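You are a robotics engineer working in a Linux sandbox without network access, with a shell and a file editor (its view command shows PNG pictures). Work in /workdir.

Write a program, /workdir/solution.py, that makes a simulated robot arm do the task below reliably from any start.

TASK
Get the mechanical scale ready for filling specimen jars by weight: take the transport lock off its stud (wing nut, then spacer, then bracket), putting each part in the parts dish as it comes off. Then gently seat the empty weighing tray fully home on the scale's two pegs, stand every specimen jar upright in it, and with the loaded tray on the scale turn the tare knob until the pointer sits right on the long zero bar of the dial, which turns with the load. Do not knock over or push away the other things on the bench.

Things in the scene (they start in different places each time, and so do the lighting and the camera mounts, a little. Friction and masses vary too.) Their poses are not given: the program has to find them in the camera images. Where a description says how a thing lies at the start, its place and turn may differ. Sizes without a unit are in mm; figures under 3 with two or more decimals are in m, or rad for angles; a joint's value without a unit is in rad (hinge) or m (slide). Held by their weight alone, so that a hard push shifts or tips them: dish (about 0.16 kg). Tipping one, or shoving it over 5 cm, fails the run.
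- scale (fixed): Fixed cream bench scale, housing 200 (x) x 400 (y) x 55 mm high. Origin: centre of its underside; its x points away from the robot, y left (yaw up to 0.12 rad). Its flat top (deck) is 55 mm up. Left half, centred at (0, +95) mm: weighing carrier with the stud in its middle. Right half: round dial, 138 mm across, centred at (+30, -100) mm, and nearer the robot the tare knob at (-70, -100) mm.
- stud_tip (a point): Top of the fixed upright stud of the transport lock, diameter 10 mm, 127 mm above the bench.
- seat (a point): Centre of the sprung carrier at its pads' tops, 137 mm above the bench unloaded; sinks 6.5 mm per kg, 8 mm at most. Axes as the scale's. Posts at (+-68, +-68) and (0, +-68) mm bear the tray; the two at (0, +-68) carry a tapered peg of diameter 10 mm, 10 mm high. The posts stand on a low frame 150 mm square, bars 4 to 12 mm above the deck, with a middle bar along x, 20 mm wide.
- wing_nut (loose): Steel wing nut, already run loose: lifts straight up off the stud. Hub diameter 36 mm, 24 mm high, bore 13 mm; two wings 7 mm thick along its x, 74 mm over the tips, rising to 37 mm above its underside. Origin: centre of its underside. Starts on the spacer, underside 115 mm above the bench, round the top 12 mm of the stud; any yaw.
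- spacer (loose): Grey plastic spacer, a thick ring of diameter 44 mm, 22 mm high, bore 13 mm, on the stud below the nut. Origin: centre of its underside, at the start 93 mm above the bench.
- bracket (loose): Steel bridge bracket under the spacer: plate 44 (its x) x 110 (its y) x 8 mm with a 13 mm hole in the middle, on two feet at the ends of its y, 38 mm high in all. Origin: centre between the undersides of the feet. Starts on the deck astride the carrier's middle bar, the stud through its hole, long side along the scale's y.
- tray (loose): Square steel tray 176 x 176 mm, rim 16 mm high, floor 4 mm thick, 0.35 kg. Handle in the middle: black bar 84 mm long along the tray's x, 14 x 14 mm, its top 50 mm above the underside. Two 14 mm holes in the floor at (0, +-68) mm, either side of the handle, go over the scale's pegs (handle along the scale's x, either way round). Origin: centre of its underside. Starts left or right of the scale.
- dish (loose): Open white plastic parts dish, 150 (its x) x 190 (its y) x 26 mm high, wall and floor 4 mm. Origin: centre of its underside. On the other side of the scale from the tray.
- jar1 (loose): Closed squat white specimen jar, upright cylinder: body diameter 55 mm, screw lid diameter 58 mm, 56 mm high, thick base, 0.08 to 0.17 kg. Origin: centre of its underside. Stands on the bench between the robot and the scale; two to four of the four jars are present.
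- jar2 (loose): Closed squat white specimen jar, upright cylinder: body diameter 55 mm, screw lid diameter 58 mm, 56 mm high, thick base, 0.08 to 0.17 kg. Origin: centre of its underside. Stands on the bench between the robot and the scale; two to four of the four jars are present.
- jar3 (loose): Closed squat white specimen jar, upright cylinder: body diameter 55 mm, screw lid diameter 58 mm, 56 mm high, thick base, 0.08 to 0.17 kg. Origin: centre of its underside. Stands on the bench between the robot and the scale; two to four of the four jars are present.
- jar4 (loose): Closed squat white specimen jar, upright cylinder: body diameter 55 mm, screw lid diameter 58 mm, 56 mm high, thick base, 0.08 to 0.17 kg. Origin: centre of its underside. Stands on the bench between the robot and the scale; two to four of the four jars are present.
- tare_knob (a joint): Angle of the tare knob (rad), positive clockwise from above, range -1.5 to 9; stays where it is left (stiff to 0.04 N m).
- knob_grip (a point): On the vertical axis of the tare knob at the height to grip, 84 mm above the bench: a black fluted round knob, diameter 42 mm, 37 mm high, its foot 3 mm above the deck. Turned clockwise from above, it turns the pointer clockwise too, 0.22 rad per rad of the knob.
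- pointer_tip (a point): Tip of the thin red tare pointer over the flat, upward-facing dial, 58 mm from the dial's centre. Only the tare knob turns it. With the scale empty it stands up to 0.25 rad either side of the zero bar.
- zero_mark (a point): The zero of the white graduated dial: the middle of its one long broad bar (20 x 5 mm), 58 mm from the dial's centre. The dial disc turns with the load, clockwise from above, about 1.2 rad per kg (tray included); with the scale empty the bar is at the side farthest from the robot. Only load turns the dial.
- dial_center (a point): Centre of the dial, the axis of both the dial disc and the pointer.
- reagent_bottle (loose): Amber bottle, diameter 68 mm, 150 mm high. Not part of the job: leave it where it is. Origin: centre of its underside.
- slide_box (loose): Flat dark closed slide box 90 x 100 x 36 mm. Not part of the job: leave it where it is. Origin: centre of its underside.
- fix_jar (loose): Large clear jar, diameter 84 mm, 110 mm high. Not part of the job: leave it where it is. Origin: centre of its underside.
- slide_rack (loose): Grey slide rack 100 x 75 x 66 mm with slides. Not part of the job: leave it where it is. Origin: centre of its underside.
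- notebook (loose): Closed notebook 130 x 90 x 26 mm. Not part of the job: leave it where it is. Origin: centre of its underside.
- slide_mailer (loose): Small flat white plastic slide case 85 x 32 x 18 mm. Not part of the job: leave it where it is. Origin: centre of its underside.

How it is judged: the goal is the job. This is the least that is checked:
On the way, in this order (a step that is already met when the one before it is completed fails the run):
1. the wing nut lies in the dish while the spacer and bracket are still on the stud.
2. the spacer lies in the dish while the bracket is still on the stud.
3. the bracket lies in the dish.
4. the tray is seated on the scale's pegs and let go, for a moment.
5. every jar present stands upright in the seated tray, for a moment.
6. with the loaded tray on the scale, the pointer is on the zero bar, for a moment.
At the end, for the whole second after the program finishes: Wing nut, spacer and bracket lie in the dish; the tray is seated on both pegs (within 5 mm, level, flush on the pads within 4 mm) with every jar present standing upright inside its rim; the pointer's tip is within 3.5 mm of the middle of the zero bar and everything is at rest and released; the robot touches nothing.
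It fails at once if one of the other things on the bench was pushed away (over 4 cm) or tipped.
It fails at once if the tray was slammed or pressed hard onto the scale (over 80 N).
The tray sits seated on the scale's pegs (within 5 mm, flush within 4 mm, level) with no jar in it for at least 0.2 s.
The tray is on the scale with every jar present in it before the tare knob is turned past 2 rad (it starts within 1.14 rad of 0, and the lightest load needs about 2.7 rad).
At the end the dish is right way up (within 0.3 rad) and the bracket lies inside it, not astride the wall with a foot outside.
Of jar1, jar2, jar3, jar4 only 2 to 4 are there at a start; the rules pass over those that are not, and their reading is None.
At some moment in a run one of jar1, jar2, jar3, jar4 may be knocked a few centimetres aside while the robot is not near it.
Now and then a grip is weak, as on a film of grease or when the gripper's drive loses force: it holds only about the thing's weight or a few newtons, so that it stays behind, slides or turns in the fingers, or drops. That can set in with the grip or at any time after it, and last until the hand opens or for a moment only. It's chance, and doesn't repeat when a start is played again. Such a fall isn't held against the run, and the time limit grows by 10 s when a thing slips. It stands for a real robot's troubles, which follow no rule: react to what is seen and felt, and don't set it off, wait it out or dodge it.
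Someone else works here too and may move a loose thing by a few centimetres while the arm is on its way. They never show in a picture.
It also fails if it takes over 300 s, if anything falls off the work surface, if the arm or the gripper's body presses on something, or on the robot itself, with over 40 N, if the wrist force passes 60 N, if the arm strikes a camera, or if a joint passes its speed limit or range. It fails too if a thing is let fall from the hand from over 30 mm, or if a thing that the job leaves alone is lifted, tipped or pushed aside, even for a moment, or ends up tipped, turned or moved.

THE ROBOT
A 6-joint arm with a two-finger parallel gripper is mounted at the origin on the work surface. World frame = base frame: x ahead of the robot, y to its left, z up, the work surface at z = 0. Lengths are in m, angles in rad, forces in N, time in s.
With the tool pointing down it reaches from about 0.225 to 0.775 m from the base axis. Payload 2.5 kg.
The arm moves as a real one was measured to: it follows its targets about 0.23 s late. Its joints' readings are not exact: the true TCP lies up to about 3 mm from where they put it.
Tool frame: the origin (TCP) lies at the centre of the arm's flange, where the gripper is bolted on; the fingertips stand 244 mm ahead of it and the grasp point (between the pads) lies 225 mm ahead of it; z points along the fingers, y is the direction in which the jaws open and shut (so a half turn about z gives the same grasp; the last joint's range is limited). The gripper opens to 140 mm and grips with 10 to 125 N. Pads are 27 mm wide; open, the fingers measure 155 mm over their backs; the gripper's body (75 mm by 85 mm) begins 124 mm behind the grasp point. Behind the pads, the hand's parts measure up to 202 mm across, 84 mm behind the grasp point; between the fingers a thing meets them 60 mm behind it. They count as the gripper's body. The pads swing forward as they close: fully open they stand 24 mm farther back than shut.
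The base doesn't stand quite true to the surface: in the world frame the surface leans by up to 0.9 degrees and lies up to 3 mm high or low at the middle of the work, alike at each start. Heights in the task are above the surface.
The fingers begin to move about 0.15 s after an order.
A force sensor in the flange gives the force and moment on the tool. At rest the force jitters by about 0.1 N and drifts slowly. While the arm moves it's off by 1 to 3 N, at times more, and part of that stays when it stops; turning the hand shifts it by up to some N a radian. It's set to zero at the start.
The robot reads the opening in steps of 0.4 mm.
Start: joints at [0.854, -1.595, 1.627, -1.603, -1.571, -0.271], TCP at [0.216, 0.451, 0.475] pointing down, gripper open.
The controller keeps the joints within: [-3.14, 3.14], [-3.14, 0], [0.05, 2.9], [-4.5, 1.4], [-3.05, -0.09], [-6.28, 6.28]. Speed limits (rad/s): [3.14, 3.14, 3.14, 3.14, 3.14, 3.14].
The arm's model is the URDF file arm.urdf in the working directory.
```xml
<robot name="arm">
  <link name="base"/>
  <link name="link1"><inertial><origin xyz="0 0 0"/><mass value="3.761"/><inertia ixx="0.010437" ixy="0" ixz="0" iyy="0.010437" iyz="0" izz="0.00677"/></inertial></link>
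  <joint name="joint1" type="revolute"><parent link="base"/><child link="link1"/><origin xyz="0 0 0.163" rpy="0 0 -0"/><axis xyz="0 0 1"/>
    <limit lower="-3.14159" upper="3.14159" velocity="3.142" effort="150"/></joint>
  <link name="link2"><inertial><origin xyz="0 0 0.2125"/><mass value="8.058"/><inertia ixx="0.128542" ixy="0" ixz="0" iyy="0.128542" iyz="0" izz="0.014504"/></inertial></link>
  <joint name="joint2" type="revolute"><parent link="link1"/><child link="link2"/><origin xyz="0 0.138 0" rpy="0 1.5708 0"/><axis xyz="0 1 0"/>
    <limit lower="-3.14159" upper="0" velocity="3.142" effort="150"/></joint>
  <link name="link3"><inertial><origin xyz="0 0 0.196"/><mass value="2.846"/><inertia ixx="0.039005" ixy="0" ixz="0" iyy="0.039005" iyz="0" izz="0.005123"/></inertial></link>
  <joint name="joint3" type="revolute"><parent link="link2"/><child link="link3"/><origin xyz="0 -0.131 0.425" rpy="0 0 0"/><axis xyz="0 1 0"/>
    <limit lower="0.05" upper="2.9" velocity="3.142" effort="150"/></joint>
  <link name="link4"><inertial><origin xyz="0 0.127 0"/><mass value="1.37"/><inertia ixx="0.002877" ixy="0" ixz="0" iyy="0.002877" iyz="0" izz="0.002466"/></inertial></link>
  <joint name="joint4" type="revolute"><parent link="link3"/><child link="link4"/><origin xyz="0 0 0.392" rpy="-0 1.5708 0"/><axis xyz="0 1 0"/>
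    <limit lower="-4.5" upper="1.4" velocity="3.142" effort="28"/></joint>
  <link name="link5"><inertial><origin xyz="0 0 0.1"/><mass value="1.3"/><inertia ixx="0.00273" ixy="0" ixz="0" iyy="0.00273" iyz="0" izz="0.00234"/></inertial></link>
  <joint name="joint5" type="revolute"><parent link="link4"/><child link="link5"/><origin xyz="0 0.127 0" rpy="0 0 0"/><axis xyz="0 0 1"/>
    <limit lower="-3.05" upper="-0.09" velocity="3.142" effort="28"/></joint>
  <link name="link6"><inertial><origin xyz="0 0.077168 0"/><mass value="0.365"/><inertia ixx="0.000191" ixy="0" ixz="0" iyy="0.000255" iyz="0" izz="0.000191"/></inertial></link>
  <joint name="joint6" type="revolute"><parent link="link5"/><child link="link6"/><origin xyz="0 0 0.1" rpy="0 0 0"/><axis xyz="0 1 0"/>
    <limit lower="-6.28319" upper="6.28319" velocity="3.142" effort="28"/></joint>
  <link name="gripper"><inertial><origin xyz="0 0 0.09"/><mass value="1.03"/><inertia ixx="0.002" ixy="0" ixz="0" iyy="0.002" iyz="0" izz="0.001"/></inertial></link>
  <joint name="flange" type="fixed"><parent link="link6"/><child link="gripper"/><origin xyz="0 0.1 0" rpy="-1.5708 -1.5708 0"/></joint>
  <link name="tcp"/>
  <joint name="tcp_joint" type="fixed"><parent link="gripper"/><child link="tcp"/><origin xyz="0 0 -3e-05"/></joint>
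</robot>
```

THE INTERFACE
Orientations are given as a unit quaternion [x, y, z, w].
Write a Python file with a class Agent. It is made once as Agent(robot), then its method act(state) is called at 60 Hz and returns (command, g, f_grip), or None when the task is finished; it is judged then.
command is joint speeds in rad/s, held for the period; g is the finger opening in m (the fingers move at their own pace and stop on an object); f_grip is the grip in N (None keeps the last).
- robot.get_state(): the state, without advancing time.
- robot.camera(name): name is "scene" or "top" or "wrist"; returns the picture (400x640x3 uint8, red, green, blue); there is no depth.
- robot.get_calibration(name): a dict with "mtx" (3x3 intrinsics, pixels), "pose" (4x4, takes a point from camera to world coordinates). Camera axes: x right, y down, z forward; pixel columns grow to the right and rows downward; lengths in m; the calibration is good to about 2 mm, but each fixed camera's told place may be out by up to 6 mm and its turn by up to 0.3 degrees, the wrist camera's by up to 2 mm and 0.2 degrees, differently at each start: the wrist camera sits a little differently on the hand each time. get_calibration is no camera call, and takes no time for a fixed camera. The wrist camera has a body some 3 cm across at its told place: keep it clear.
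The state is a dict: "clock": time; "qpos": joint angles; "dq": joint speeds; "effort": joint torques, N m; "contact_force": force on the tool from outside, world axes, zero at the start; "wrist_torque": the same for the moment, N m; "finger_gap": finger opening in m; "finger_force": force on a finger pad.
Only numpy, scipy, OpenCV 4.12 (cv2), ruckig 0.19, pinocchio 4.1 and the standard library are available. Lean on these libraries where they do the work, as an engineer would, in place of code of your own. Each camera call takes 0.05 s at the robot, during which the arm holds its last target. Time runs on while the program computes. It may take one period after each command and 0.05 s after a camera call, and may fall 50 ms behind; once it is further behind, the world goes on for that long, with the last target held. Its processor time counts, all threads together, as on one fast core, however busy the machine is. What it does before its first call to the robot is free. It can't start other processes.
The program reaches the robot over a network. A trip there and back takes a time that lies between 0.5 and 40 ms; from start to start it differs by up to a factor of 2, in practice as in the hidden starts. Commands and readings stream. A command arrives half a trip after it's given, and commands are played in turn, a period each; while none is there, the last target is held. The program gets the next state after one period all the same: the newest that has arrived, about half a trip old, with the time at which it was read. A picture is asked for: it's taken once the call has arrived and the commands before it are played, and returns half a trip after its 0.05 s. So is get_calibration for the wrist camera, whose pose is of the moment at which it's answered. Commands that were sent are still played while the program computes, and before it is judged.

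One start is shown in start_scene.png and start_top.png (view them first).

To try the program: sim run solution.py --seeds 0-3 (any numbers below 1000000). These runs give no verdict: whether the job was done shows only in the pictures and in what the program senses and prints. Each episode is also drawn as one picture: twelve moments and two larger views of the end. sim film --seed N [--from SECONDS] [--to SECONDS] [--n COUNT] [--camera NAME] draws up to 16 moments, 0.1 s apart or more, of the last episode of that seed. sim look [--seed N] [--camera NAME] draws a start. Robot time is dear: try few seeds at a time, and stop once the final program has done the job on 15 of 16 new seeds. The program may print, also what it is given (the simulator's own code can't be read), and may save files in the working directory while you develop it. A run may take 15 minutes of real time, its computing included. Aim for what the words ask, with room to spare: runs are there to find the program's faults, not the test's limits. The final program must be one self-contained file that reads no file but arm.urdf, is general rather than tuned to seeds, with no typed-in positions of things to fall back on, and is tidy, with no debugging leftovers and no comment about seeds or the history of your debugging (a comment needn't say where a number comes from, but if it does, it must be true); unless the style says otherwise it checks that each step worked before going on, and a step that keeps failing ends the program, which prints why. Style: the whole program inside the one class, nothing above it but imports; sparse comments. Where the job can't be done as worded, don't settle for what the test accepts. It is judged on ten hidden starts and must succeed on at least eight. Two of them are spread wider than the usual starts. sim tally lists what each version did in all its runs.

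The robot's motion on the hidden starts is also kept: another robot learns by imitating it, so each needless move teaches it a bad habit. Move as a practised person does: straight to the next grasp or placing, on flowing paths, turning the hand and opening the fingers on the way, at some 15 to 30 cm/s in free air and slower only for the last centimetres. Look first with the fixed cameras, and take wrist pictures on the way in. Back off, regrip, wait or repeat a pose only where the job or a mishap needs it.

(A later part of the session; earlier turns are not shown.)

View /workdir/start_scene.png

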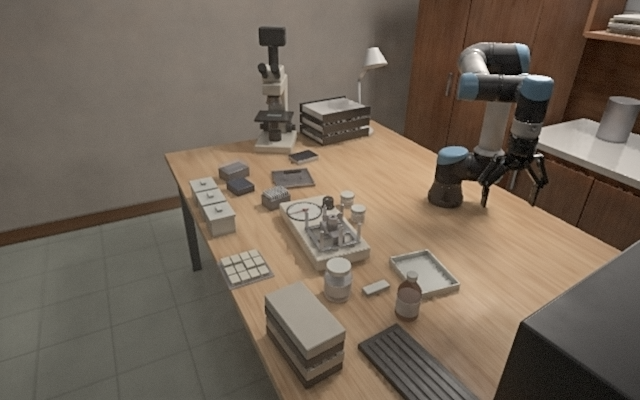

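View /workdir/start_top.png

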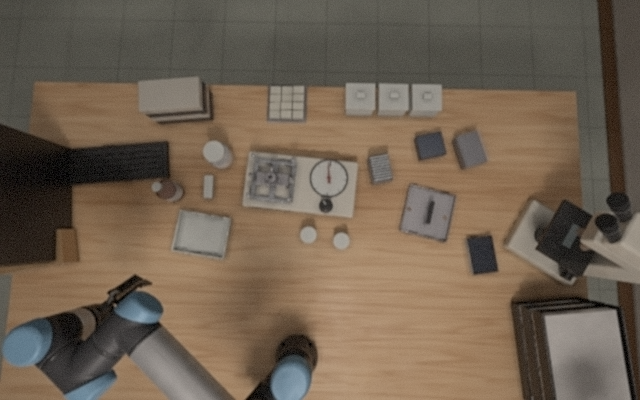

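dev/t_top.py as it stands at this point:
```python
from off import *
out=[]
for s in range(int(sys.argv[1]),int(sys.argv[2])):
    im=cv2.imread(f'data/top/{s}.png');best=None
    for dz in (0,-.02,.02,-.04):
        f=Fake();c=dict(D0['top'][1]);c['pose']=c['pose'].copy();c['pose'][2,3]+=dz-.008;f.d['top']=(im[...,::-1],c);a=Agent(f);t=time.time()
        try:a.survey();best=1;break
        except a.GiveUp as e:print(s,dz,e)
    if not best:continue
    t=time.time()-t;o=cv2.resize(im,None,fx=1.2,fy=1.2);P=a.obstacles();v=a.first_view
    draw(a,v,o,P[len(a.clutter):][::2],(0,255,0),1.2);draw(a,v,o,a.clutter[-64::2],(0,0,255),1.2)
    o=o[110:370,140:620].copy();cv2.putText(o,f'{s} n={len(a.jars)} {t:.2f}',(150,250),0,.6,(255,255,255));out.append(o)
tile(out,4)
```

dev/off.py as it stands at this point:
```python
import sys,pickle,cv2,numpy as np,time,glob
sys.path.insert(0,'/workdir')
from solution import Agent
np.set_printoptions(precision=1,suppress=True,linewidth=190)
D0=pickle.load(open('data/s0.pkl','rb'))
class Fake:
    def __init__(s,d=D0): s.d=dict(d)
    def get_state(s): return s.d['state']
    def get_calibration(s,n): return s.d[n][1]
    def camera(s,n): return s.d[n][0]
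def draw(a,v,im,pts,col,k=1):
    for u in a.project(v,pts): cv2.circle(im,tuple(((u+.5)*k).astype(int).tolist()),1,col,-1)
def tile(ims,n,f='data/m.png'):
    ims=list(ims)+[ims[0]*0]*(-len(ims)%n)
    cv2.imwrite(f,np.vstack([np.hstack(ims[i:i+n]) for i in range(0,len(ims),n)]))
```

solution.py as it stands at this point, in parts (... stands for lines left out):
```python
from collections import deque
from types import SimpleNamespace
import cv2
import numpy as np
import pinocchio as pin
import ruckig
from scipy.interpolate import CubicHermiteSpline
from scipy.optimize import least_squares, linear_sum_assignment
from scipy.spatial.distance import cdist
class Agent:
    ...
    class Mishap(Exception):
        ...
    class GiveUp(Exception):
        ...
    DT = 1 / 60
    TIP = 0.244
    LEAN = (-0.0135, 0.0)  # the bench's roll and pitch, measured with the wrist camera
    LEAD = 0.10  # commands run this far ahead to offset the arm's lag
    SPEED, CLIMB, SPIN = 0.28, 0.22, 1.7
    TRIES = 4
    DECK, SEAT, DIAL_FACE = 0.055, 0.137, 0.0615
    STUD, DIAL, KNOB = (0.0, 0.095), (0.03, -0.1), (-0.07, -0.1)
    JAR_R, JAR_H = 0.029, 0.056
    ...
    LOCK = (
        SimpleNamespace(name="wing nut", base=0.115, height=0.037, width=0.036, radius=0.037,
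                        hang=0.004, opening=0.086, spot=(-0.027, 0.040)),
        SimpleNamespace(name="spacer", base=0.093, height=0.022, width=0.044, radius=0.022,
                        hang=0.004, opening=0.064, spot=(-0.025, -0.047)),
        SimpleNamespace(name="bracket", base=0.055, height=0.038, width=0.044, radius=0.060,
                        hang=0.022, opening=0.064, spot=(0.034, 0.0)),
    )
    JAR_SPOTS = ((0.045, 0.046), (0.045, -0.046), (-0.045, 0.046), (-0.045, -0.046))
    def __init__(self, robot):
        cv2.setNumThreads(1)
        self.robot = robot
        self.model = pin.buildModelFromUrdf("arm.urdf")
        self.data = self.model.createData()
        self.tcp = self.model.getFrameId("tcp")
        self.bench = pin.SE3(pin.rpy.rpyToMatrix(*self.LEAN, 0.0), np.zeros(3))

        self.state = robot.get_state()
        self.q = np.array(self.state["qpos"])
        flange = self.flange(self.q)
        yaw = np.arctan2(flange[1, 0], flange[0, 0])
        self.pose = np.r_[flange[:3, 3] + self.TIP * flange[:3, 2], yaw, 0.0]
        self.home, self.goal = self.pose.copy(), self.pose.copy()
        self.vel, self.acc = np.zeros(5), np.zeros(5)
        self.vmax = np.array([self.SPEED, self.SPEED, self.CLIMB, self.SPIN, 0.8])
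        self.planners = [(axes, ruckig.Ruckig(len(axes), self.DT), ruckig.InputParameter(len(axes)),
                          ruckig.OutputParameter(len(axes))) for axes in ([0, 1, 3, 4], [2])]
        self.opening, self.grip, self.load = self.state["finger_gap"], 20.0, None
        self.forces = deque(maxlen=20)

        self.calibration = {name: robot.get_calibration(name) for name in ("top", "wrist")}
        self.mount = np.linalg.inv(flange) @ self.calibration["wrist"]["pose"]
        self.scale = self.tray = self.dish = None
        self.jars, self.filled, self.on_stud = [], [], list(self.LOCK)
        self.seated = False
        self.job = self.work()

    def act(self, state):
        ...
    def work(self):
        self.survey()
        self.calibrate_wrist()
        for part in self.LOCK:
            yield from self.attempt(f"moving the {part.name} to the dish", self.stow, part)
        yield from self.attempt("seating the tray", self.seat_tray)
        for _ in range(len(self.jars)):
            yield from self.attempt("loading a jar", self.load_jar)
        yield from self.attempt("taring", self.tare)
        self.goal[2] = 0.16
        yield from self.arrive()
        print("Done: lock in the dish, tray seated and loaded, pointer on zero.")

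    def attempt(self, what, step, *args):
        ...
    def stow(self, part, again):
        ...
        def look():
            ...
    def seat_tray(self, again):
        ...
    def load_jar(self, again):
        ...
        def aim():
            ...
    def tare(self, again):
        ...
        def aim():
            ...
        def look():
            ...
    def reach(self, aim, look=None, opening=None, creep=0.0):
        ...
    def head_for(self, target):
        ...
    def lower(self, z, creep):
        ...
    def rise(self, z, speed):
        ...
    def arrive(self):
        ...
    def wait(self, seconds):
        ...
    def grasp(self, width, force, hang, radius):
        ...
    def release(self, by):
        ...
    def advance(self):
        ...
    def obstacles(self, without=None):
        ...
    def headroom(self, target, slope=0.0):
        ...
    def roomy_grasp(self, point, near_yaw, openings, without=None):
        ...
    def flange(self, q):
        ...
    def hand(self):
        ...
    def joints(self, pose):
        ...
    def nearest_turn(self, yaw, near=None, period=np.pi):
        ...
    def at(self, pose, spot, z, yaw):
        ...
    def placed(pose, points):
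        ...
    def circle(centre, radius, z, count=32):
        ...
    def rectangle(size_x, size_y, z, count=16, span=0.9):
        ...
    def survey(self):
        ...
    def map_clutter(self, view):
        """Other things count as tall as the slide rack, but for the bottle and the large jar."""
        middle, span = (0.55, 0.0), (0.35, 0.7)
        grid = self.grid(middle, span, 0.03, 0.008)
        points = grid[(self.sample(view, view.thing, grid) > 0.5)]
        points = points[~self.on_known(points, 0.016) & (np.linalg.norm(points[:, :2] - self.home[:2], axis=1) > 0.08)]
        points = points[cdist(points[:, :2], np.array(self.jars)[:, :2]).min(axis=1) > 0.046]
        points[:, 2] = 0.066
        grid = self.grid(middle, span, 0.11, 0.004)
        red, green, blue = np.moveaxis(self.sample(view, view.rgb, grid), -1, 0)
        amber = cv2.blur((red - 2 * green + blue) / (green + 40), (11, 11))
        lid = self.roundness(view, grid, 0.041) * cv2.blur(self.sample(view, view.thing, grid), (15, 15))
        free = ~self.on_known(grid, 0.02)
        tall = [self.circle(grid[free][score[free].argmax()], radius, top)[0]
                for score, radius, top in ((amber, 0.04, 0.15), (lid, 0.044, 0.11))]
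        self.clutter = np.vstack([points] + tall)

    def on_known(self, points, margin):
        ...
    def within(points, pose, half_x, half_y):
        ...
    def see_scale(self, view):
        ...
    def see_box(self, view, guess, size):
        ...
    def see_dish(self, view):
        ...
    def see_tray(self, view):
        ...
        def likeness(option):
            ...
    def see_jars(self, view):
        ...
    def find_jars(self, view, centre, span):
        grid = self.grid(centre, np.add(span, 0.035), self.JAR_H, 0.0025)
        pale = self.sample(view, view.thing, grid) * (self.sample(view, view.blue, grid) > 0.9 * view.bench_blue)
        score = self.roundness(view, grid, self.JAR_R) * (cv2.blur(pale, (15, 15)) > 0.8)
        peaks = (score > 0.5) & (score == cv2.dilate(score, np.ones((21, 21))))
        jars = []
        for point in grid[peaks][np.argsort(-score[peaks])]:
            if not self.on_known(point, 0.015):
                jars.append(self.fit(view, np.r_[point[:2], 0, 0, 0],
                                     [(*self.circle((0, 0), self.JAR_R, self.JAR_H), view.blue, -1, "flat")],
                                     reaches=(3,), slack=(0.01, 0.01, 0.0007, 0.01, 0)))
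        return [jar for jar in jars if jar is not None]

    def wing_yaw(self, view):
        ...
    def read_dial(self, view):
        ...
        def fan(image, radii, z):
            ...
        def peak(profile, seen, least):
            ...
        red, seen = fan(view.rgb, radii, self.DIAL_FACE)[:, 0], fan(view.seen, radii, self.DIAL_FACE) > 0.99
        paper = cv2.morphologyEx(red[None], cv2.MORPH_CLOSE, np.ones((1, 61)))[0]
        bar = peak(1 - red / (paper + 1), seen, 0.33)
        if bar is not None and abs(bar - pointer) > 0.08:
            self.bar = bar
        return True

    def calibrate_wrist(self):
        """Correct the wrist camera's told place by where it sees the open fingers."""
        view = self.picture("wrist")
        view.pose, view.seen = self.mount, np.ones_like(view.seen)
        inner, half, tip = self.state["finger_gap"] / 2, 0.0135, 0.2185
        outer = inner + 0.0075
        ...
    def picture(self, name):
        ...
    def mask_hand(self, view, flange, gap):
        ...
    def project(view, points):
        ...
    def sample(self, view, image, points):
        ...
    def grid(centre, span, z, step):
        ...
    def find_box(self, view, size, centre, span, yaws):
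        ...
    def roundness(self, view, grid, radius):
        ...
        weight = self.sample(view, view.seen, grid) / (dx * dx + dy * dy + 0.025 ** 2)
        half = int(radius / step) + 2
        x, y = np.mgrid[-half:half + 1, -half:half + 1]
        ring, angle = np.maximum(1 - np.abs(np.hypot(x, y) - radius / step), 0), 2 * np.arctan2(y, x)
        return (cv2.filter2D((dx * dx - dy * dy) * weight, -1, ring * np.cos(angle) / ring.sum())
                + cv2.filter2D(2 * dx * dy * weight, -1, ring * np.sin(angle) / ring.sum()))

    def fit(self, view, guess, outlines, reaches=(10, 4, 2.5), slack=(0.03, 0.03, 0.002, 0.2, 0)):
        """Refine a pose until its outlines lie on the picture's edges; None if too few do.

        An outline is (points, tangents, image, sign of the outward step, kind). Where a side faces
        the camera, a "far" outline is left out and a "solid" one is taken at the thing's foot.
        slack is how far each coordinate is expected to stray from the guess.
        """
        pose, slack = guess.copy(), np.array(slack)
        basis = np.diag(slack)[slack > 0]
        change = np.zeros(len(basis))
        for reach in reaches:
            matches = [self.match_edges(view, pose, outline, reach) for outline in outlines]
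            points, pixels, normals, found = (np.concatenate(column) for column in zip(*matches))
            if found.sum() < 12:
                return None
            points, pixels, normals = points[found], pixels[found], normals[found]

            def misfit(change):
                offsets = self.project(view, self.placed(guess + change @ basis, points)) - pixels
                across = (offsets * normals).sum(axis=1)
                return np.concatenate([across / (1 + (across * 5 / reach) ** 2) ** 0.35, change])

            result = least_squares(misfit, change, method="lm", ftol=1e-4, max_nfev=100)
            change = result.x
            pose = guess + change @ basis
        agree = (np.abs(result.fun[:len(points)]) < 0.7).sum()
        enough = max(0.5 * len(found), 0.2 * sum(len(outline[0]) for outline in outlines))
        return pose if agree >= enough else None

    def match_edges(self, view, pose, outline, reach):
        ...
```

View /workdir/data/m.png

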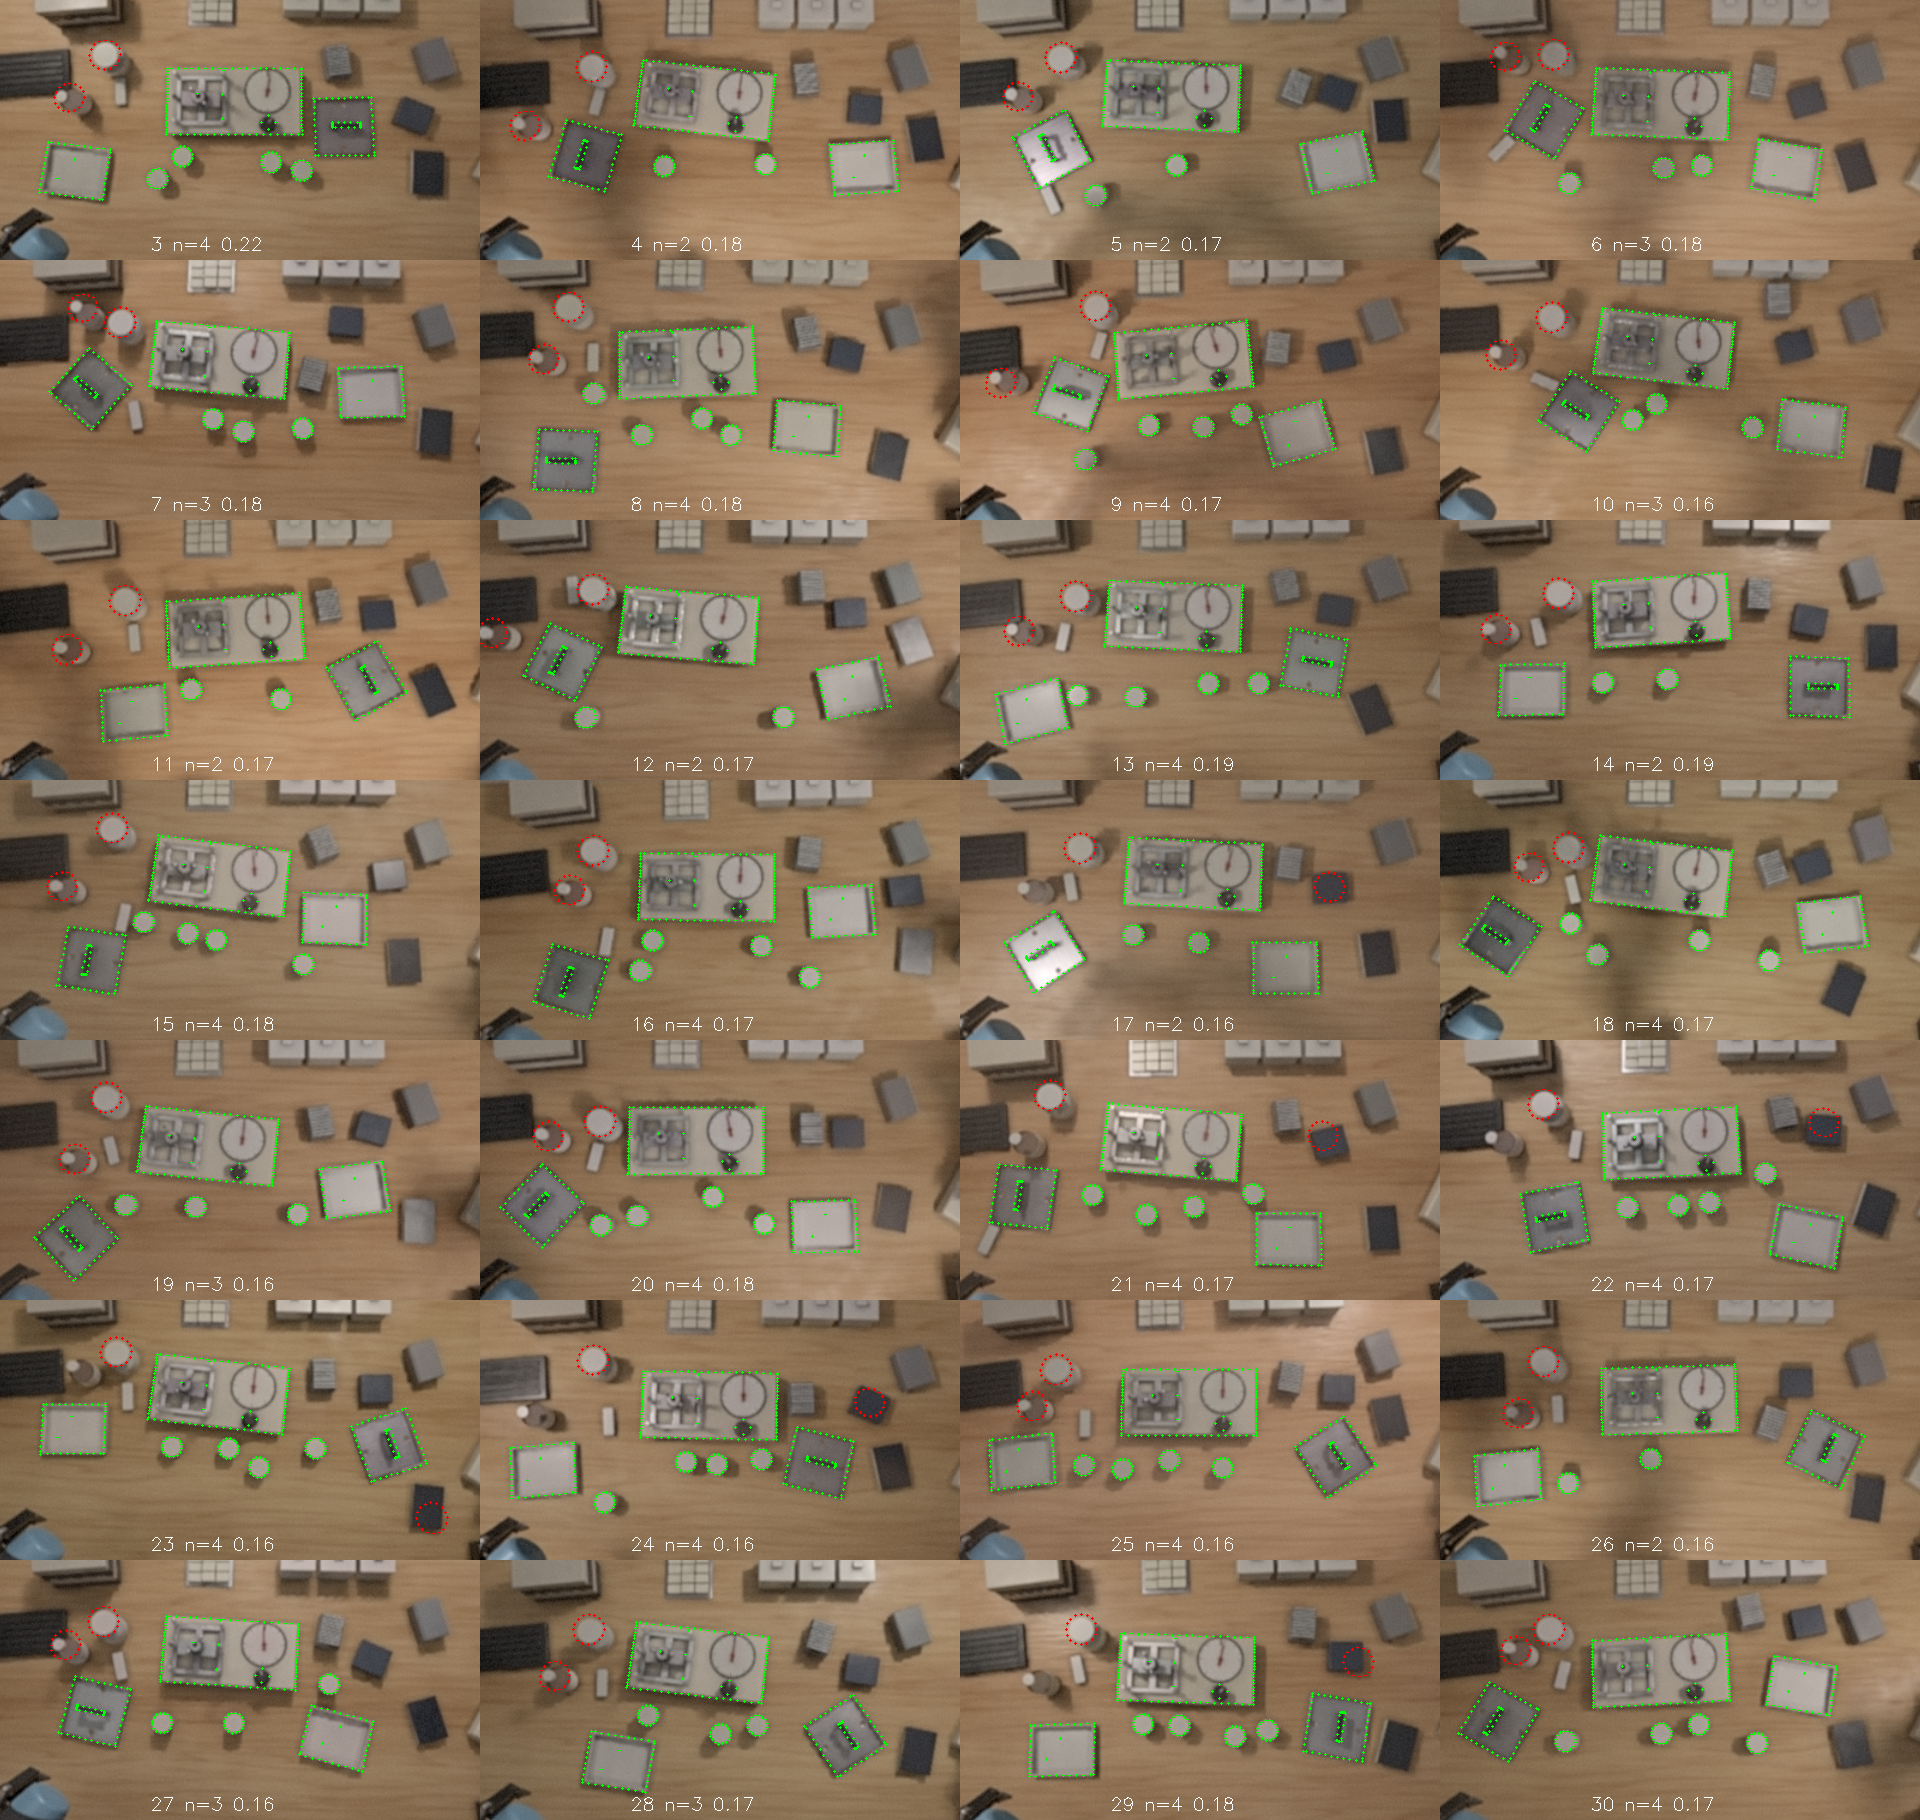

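```bash
cd /workdir; python3 - <<'E'
s=open('solution.py').read()
a=s.index("        grid = self.grid(middle, span, 0.11, 0.004)");b=s.index("        self.clutter = np")
s=s[:a]+'''        tall = []
        for cap, radius, top in ((0.016, 0.037, 0.15), (0.041, 0.044, 0.11)):
            grid = self.grid(middle, span, top, 0.003)
            score = self.roundness(view, grid, cap) * self.paleness(view, grid, cap)
            free = (score > 0.2) & ~self.on_known(grid, 0.02)
            if free.any():
                tall.append(self.circle(grid[free][score[free].argmax()], radius, top)[0])
'''+s[b:]
s=s.replace('''        pale = self.sample(view, view.thing, grid) * (self.sample(view, view.blue, grid) > 0.9 * view.bench_blue)
        score = self.roundness(view, grid, self.JAR_R) * (cv2.blur(pale, (15, 15)) > 0.8)
''','''        score = self.roundness(view, grid, self.JAR_R) * (self.paleness(view, grid, self.JAR_R) > 0.8)
''')
s=s.replace('''    def fit(self''','''    def paleness(self, view, grid, radius):
        """For each grid point, how much of a disc's middle about it is pale and not bench."""
        pale = self.sample(view, view.thing, grid) * (self.sample(view, view.blue, grid) > 0.9 * view.bench_blue)
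        return cv2.blur(pale, (round(1.3 * radius / (grid[1, 0, 0] - grid[0, 0, 0])),) * 2)

    def fit(self''')
open('solution.py','w').write(s)
E
cat > dev/rec_tail.py <<'E'

import pickle, time, copy
Base=Agent
np.set_printoptions(precision=1,suppress=True,linewidth=190)
class Agent(Base):
    def __init__(s,robot):
        s.L=[];s.P=[];s.T=[];cam=robot.camera
        class R:
            get_state=staticmethod(robot.get_state);get_calibration=staticmethod(robot.get_calibration)
            @staticmethod
            def camera(n):
                s.im=cam(n);return s.im
        super().__init__(R)
    def say(s,*a): s.T.append(' '.join(str(x) for x in (f"{s.state['clock']:.2f}",)+a))
    def picture(s,name):
        v=super().picture(name)
        s.P.append(dict(name=name,im=s.im,pose=v.pose,st=s.state,attrs=copy.deepcopy({k:getattr(s,k,None) for k in 'scale tray dish jars filled load goal pose mount bar pointer seated'.split()}),n=len(s.on_stud)))
        return v
    def hook(s,r): return r
    def act(s,st):
        r=None
        try:
            r=super().act(st)
            s.L.append((st,s.pose.copy(),s.q.copy(),s.opening))
            return r and s.hook(r)
        finally:
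            if r is None: pickle.dump((s.L,s.P,s.calibration,s.T),open(f'data/new_{s.calibration["top"]["pose"][0,3]*1e8:.0f}.pkl','wb'))
def _w(n,f):
    def g(s,*a,**k):
        t=time.process_time();r=getattr(Base,n)(s,*a,**k);s.say(n,f(s,r),f'{(time.process_time()-t)*1e3:.0f}ms');return r
    if hasattr(Base,n):setattr(Agent,n,g)
_w('see_scale',lambda s,r:f'{r} {s.scale*1e3} yaw {s.pose[3]:.2f}');_w('see_dish',lambda s,r:f'{r} {s.dish*1e3}');_w('see_tray',lambda s,r:f'{r} {s.tray*1e3}')
_w('see_jars',lambda s,r:f'{r} '+' '.join(str(j[:3]*1e3) for j in s.jars));_w('wing_yaw',lambda s,r:r);_w('read_dial',lambda s,r:f'{r} {s.pointer:.3f} {s.bar:.3f}');_w('calibrate_wrist',lambda s,r:s.mount[:3,3]*1e3)
for _n in 'tray_in_hand tray_is_home jar_stands still_on_stud find_stray lying_jar stray_grasp'.split(): _w(_n,lambda s,r:r*1e3 if isinstance(r,np.ndarray) else r)
def _g(n):
    def g(s,*a,**k):
        f0=np.median(s.forces,axis=0);i=len(s.L);r=yield from getattr(Base,n)(s,*a,**k)
        F=np.array([l[0]['contact_force'] for l in s.L[i-1:]])-f0
        s.say(' ',n,r,'at',s.hand()*1e3,f"yaw {s.pose[3]:.2f} gap {s.state['finger_gap']*1e3:.1f} ff {s.state['finger_force']:.1f} dF",F[-1],'max',np.abs(F).max(0));return r
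    setattr(Agent,n,g)
for _n in ('grasp','release','lower','rise'):_g(_n)
E
cat > dev/go.sh <<'E'
#!/bin/bash
# usage: go.sh seeds... ; EXTRA=file appended
cd /workdir; cat solution.py dev/rec_tail.py $EXTRA > dev/rec.py
for s in "$@"; do rm -f data/new_*; sim run dev/rec.py --seeds $s | grep -v '^1 run'; mv data/new_*.pkl data/r$s.pkl; [ -z "$Q" ] && python3 -c "
import pickle;print('\n'.join(pickle.load(open('data/r$s.pkl','rb'))[3]))"; done; true
E
chmod +x dev/go.sh; python3 dev/t_top.py 31 59;  time dev/go.sh 1
```

View /workdir/data/m.png

```text
seed 1: ran (20.76 s, 0.2 s of it while the program computed)
  peaks (forces smoothed over 0.04 s; joint_speed as a share of its limit): {'wrist_N': 58.5, 'joint_speed': 0.51}
  printed:
    Mishap while moving the spacer to the dish: it slipped out of the fingers
    Mishap while moving the spacer to the dish: the fingers closed to 9 mm
    Mishap while moving the spacer to the dish: the fingers closed to 9 mm
    Mishap while moving the spacer to the dish: the fingers closed to 9 mm
    Stopped: moving the spacer to the dish failed 4 times
seed 1 drawn, picture: /workdir/pics/film_4_1.png
0.00 see_scale True [620.5  35.7  -0.2 110.7   0. ] yaw 1.12 8ms
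0.00 see_tray True [372.3 320.4  -0.1 295.3   0. ] 16ms
0.00 see_dish True [ 464.3 -380.2    0.1   -5.5    0. ] 16ms
0.00 calibrate_wrist [ 84.1 -21.1  26.1] 20ms
1.93 see_scale True [624.9  28.5  -1.9 117.    0. ] yaw 1.12 8ms
1.93 wing_yaw 3.001966313430247 16ms
2.99 see_scale True [624.5  27.8  -8.2 115.9   0. ] yaw -0.08 8ms
2.99 wing_yaw 2.652900463031381 16ms
4.12   lower 0.0 at [613.6 122.2 119.9] yaw -0.49 gap 86.2 ff 0.0 dF [ 0.1  1.  -0.6] max [2.3 1.6 1.9]
4.54   grasp None at [613.7 122.2 111.3] yaw -0.49 gap 41.1 ff 19.4 dF [-0.7 -0.2  4.6] max [1.6 2.4 7. ]
4.78   rise None at [613.3 122.2 114.3] yaw -0.49 gap 41.1 ff 19.8 dF [ 0.6 -0.4 -1.7] max [1.  0.7 4.6]
6.54 see_dish True [ 471.9 -386.9   -1.9    8.1    0. ] 22ms
7.03 see_dish True [ 469.9 -387.7   -6.2   -0.5    0. ] 16ms
7.67   lower 0.01732244027200209 at [ 444.1 -349.5   15.3] yaw -1.57 gap 41.1 ff 36.8 dF [-9.4  9.7 56.5] max [10.3  9.7 56.6]
7.86   release None at [ 443.1 -347.8   17. ] yaw -1.57 gap 47.1 ff 0.0 dF [ 0.4  0.9 -0.8] max [ 9.5  9.9 55.8]
9.76 see_scale True [627.8  33.1 -10.4 114.6   0. ] yaw -1.48 8ms
10.22 see_scale True [627.8  30.5 -10.9 114.2   0. ] yaw -1.46 9ms
11.15   lower 0.0 at [617.1 124.9  90.3] yaw -1.45 gap 63.8 ff 0.0 dF [-0.8  0.2 -0.1] max [1.7 1.9 2.1]
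11.47   grasp None at [617.2 124.9  86.5] yaw -1.45 gap 42.7 ff 20.8 dF [-0.4 -0.5  3.4] max [ 3.2  0.6 13.8]
11.92   rise None at [617.  124.9 108.2] yaw -1.45 gap 42.7 ff 20.4 dF [-0.2  0.6 -1.1] max [0.8 0.9 4.1]
13.68 see_scale True [626.8  30.7 -10.8 117.4   0. ] yaw -1.47 6ms
14.12 see_scale True [627.8  30.5 -10.9 115.    0. ] yaw -1.46 4ms
15.03   lower 0.0 at [617.  124.9  89.7] yaw -1.46 gap 63.8 ff 0.0 dF [ 0.3 -1.   0.2] max [1.  1.8 1.9]
15.67   release None at [616.5 124.8  86.2] yaw -1.46 gap 15.2 ff 0.0 dF [ 0.6  0.5 -0.5] max [11.4  2.   7.6]
16.03 see_scale True [628.4  29.7 -11.  117.2   0. ] yaw -1.46 4ms
16.10 see_scale True [628.4  29.9  -9.9 116.1   0. ] yaw -1.46 8ms
16.82   lower 0.0 at [617.5 124.3  96.1] yaw -1.46 gap 63.8 ff 0.0 dF [-0.3  0.3 -0.3] max [1.2 1.2 2.1]
17.46   release None at [616.8 124.3  87.3] yaw -1.46 gap 15.2 ff 0.0 dF [ 0.3  0.6 -0.4] max [15.8  2.  10.6]
17.82 see_scale True [628.3  29.8 -10.8 116.2   0. ] yaw -1.46 4ms
17.89 see_scale True [628.2  29.9 -11.1 115.9   0. ] yaw -1.46 4ms
18.62   lower 0.0 at [617.3 124.3  94.2] yaw -1.45 gap 63.8 ff 0.0 dF [0.3 0.5 0.6] max [1.3 0.9 3. ]
19.26   release None at [616.7 124.3  86.1] yaw -1.45 gap 15.2 ff 0.0 dF [ 0.6  0.5 -0.4] max [14.6  2.   9.1]

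real	0m38.112s
user	0m0.405s
sys	0m0.044s
```

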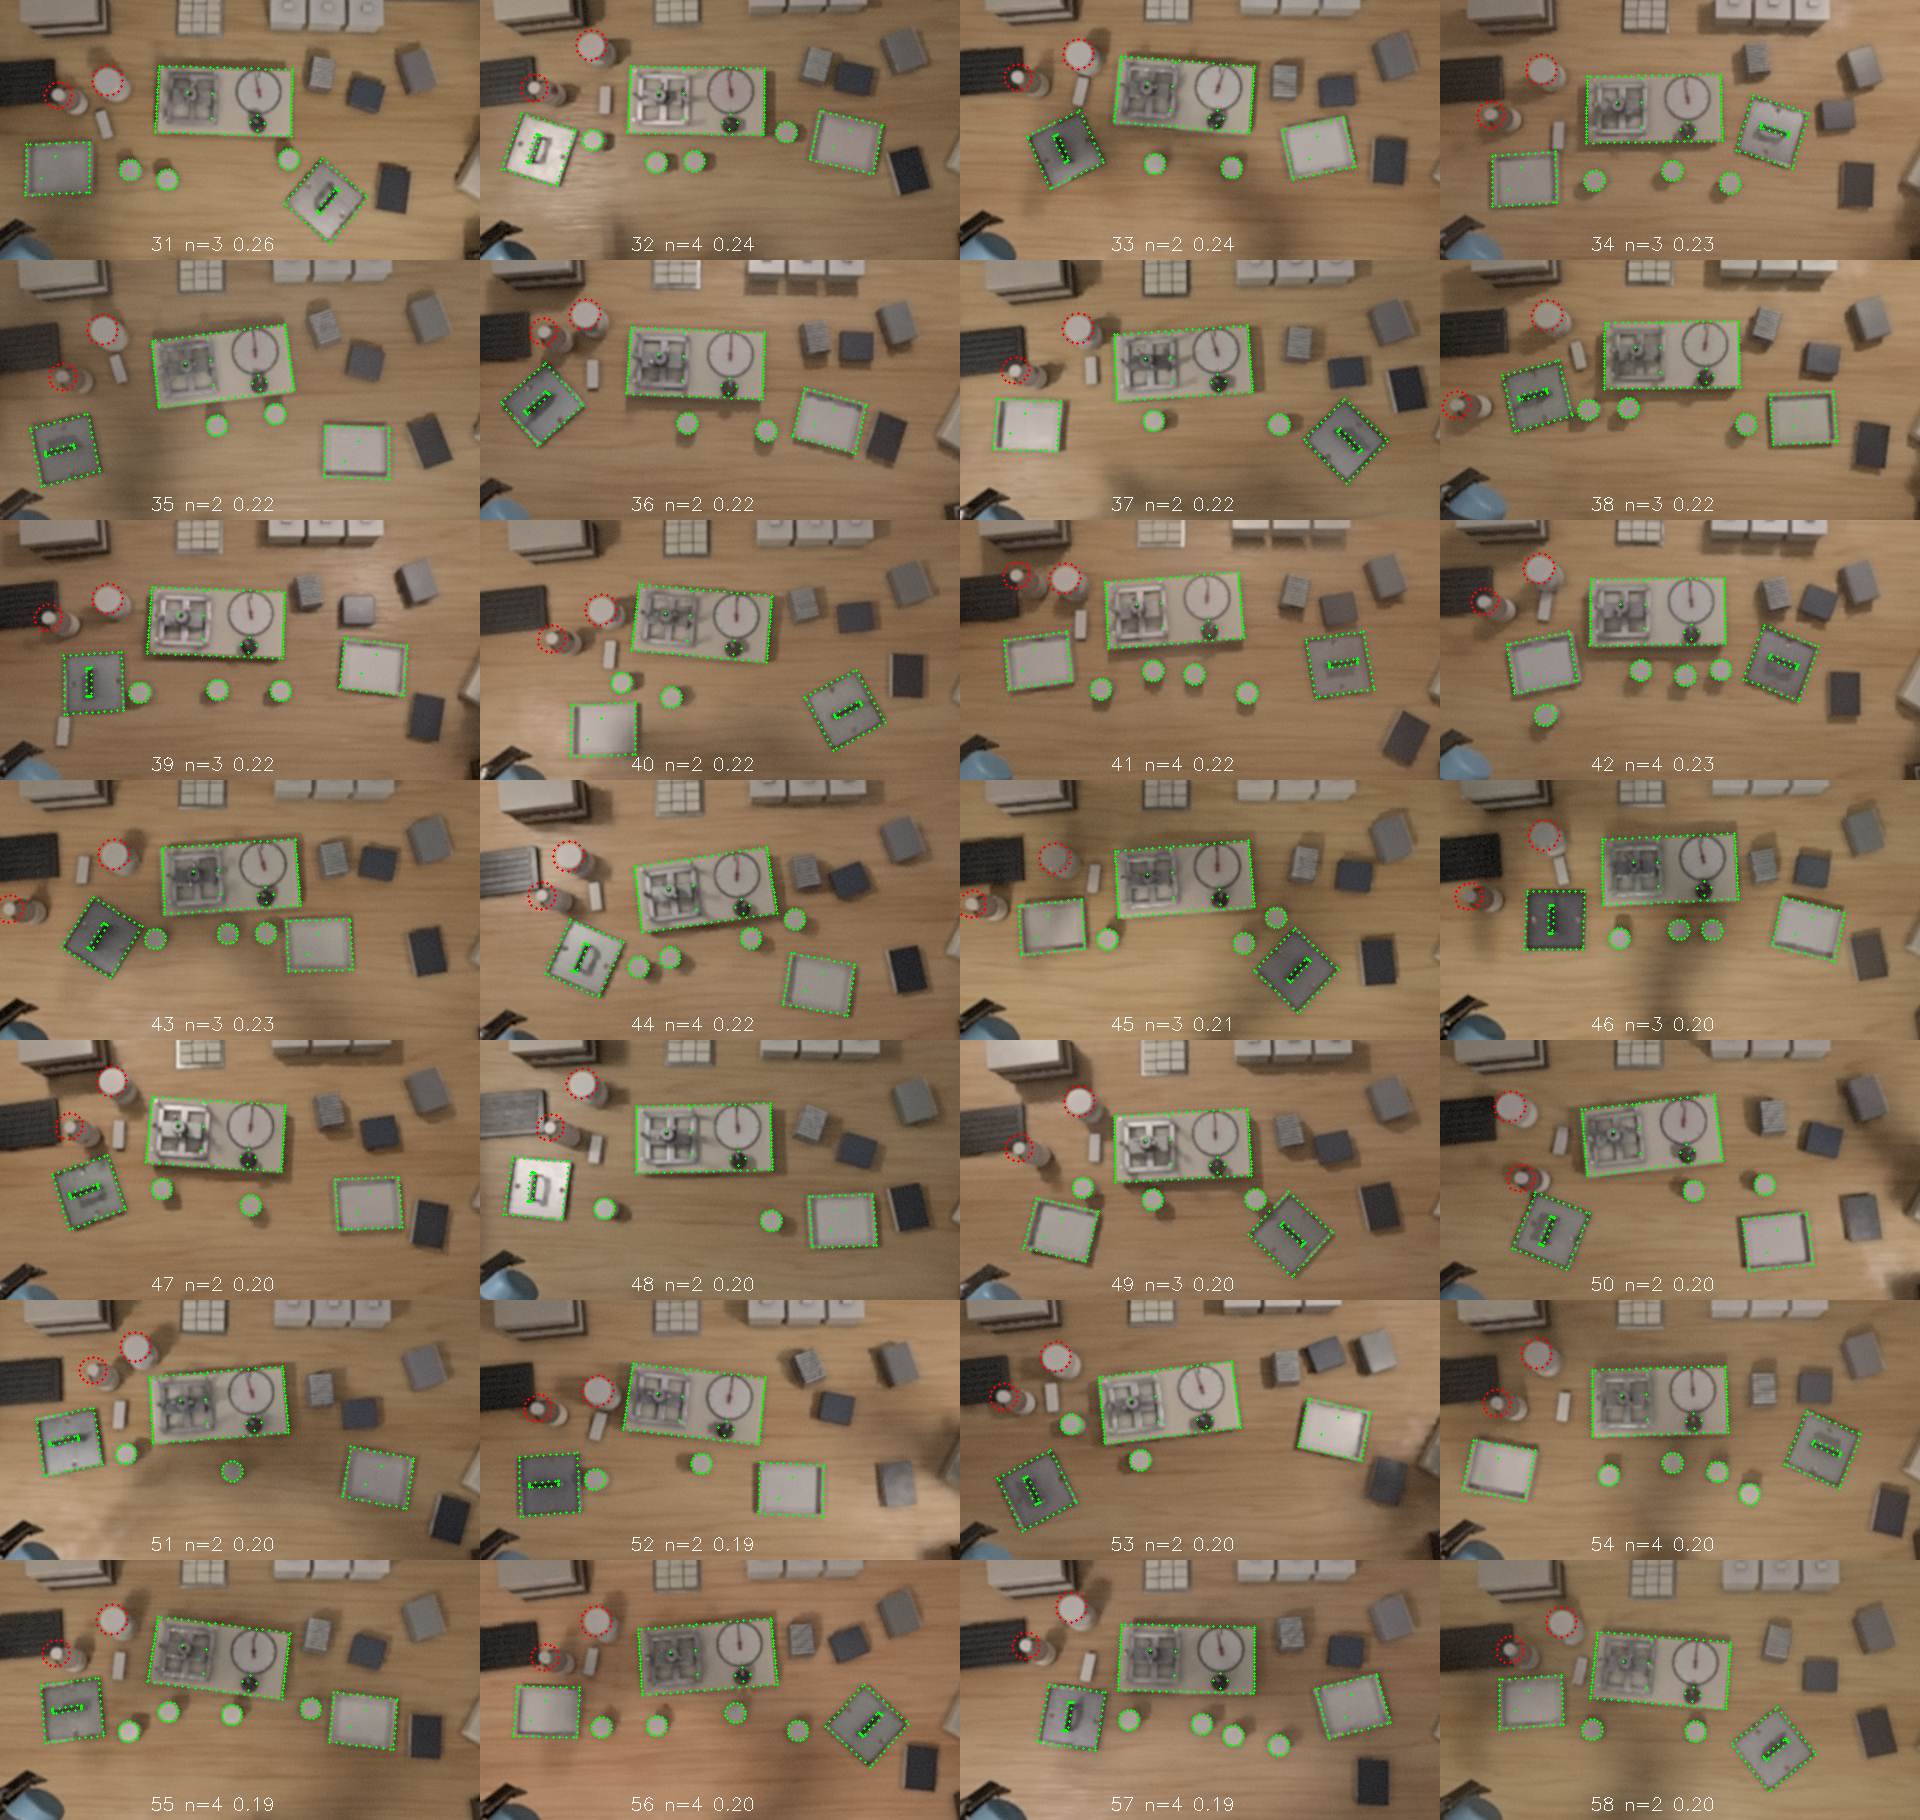

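```bash
cd /workdir; cat > dev/t_cal.py <<'E'
from off import *
out=[]
for f in ('s0','s1'):
    d=pickle.load(open(f'data/{f}.pkl','rb'));a=Agent(Fake(d));log=[]
    me=a.match_edges
    def m(v,p,o,r):
        x=me(v,p,o,r);log.append((x,a.project(v,a.placed(p*0,x[0]))));return x
    a.match_edges=m;a.calibrate_wrist();print(a.mount[:3,3]*1e3)
    o=cv2.convertScaleAbs(cv2.resize(d['wrist'][0][200:300,180:520,::-1],None,fx=5,fy=5,interpolation=cv2.INTER_CUBIC),alpha=1.6)
    for x,u0 in log[:8]:
        print(((x[1]-u0)*x[2]).sum(1))
        for U,col in((x[1],(0,255,0)),(u0,(0,0,255))):
            for u in U:cv2.circle(o,tuple(((u-[180,200]+.5)*5).astype(int).tolist()),1,col,-1)
    out.append(o)
tile(out,1)
E
python3 dev/t_cal.py
```

View /workdir/data/m.png

```text
[ 84.4 -20.9  25.7]
[5.6 5.8 5.4 5.8 5.2 5.1 5.4 5.3]
[-3.6 -3.7 -1.1  0.  -0.2 -3.5 -3.3  1.9]
[ 0.9  1.1  1.3  0.6  1.  -0.1  1.3  1.3]
[ 4.5  4.4  3.9  3.4 -2.3 -1.5 -1.2 -0.9]
[1.2 1.5 1.2 1.2 1.2 1.4 1.4 1.3]
[4.5 4.5 4.5 4.5 4.6 4.6 4.5 4.4]
[2.8 2.8 2.6 3.3 2.9 3.3 3.1 3.4]
[ 5.   5.5  5.1  6.   6.2 10.2  5.5  5.5]
[ 84.4 -22.4  25.4]
[3.1 2.8 3.  2.7 2.9 2.8 2.9 2.8]
[-3.6 -3.5 -3.5 -3.2 -3.  -2.7 -1.7 -1.5]
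[-0.6  2.1  0.1  0.7  0.7 -0.   0.2  0.2]
[-2.4 -3.  -2.7 -2.6 -2.8 -2.9 -2.9 -2.5]
[-1.2 -1.2 -1.  -1.  -1.1 -0.9 -0.9 -1.2]
[3.8 4.  3.9 3.8 3.9 3.9 3.8 3.4]
[0.4 0.1 0.3 0.3 0.2 0.  0.6 0.6]
[2.5 2.6 2.5 2.9 2.8 2.5 2.9 2.9]
```

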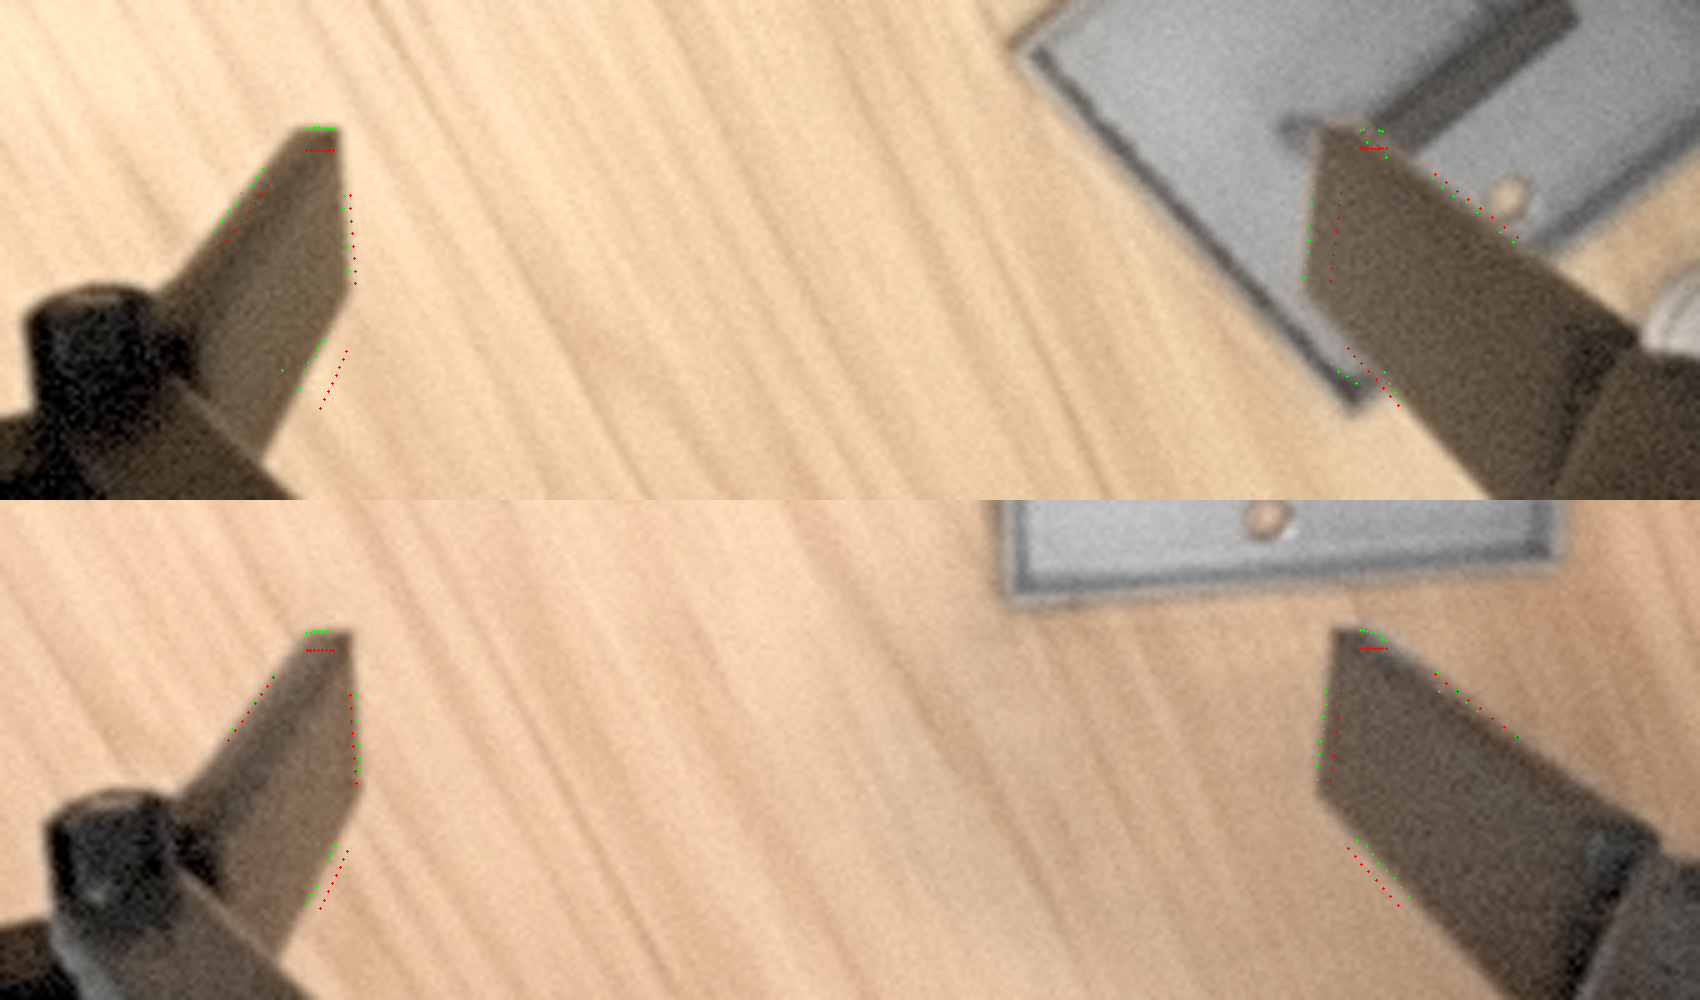

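```bash
cd /workdir; sed -i 's|np.linalg.inv(flange) @ self.calibration|np.linalg.inv(self.bench.homogeneous @ flange) @ self.calibration|' solution.py; python3 dev/t_cal.py
```

```text
[ 83.2 -18.5  19.6]
[-0.8 -0.4 -0.2 -0.1 -0.3 -0.2 -0.2 -0.4]
[2.9 2.8 2.8 2.8 2.8 2.8 3.8 3.4]
[5.  4.6 4.  3.5 3.7 3.8 3.9 3.7]
[      7.8       5.6       5.9       0.5       0.7       0.9 1841315.5       5.1]
[1.5 1.5 1.4 1.4 1.8 1.3 1.4 1.3]
[-2.9 -2.9 -2.9 -2.9 -2.8 -2.8 -2.9 -2.9]
[-2.1 -2.4 -2.1 -2.4 -2.1 -2.4 -2.8 -2.2]
[0.9 0.9 0.8 1.  0.6 1.1 0.9 1.3]
[ 83.5 -20.3  20. ]
[-3.  -2.9 -2.8 -2.8 -2.9 -3.  -2.9 -2.6]
[2.8 2.9 3.1 3.1 3.  3.  3.1 3.3]
[2.7 3.  3.  2.1 2.  2.2 3.6 3.6]
[-1.  -1.  -1.5 -1.2 -0.7 -0.9 -1.4 -0.8]
[-0.6 -0.9 -1.  -0.9 -1.  -0.8 -0.9 -0.9]
[-3.5 -3.4 -3.5 -3.5 -3.5 -3.5 -3.6 -3.9]
[-4.6 -4.4 -4.9 -4.2 -4.8 -5.1 -4.7 -4.9]
[-1.5 -1.4 -1.5 -1.5 -1.7 -1.4 -1.8 -1.8]
```

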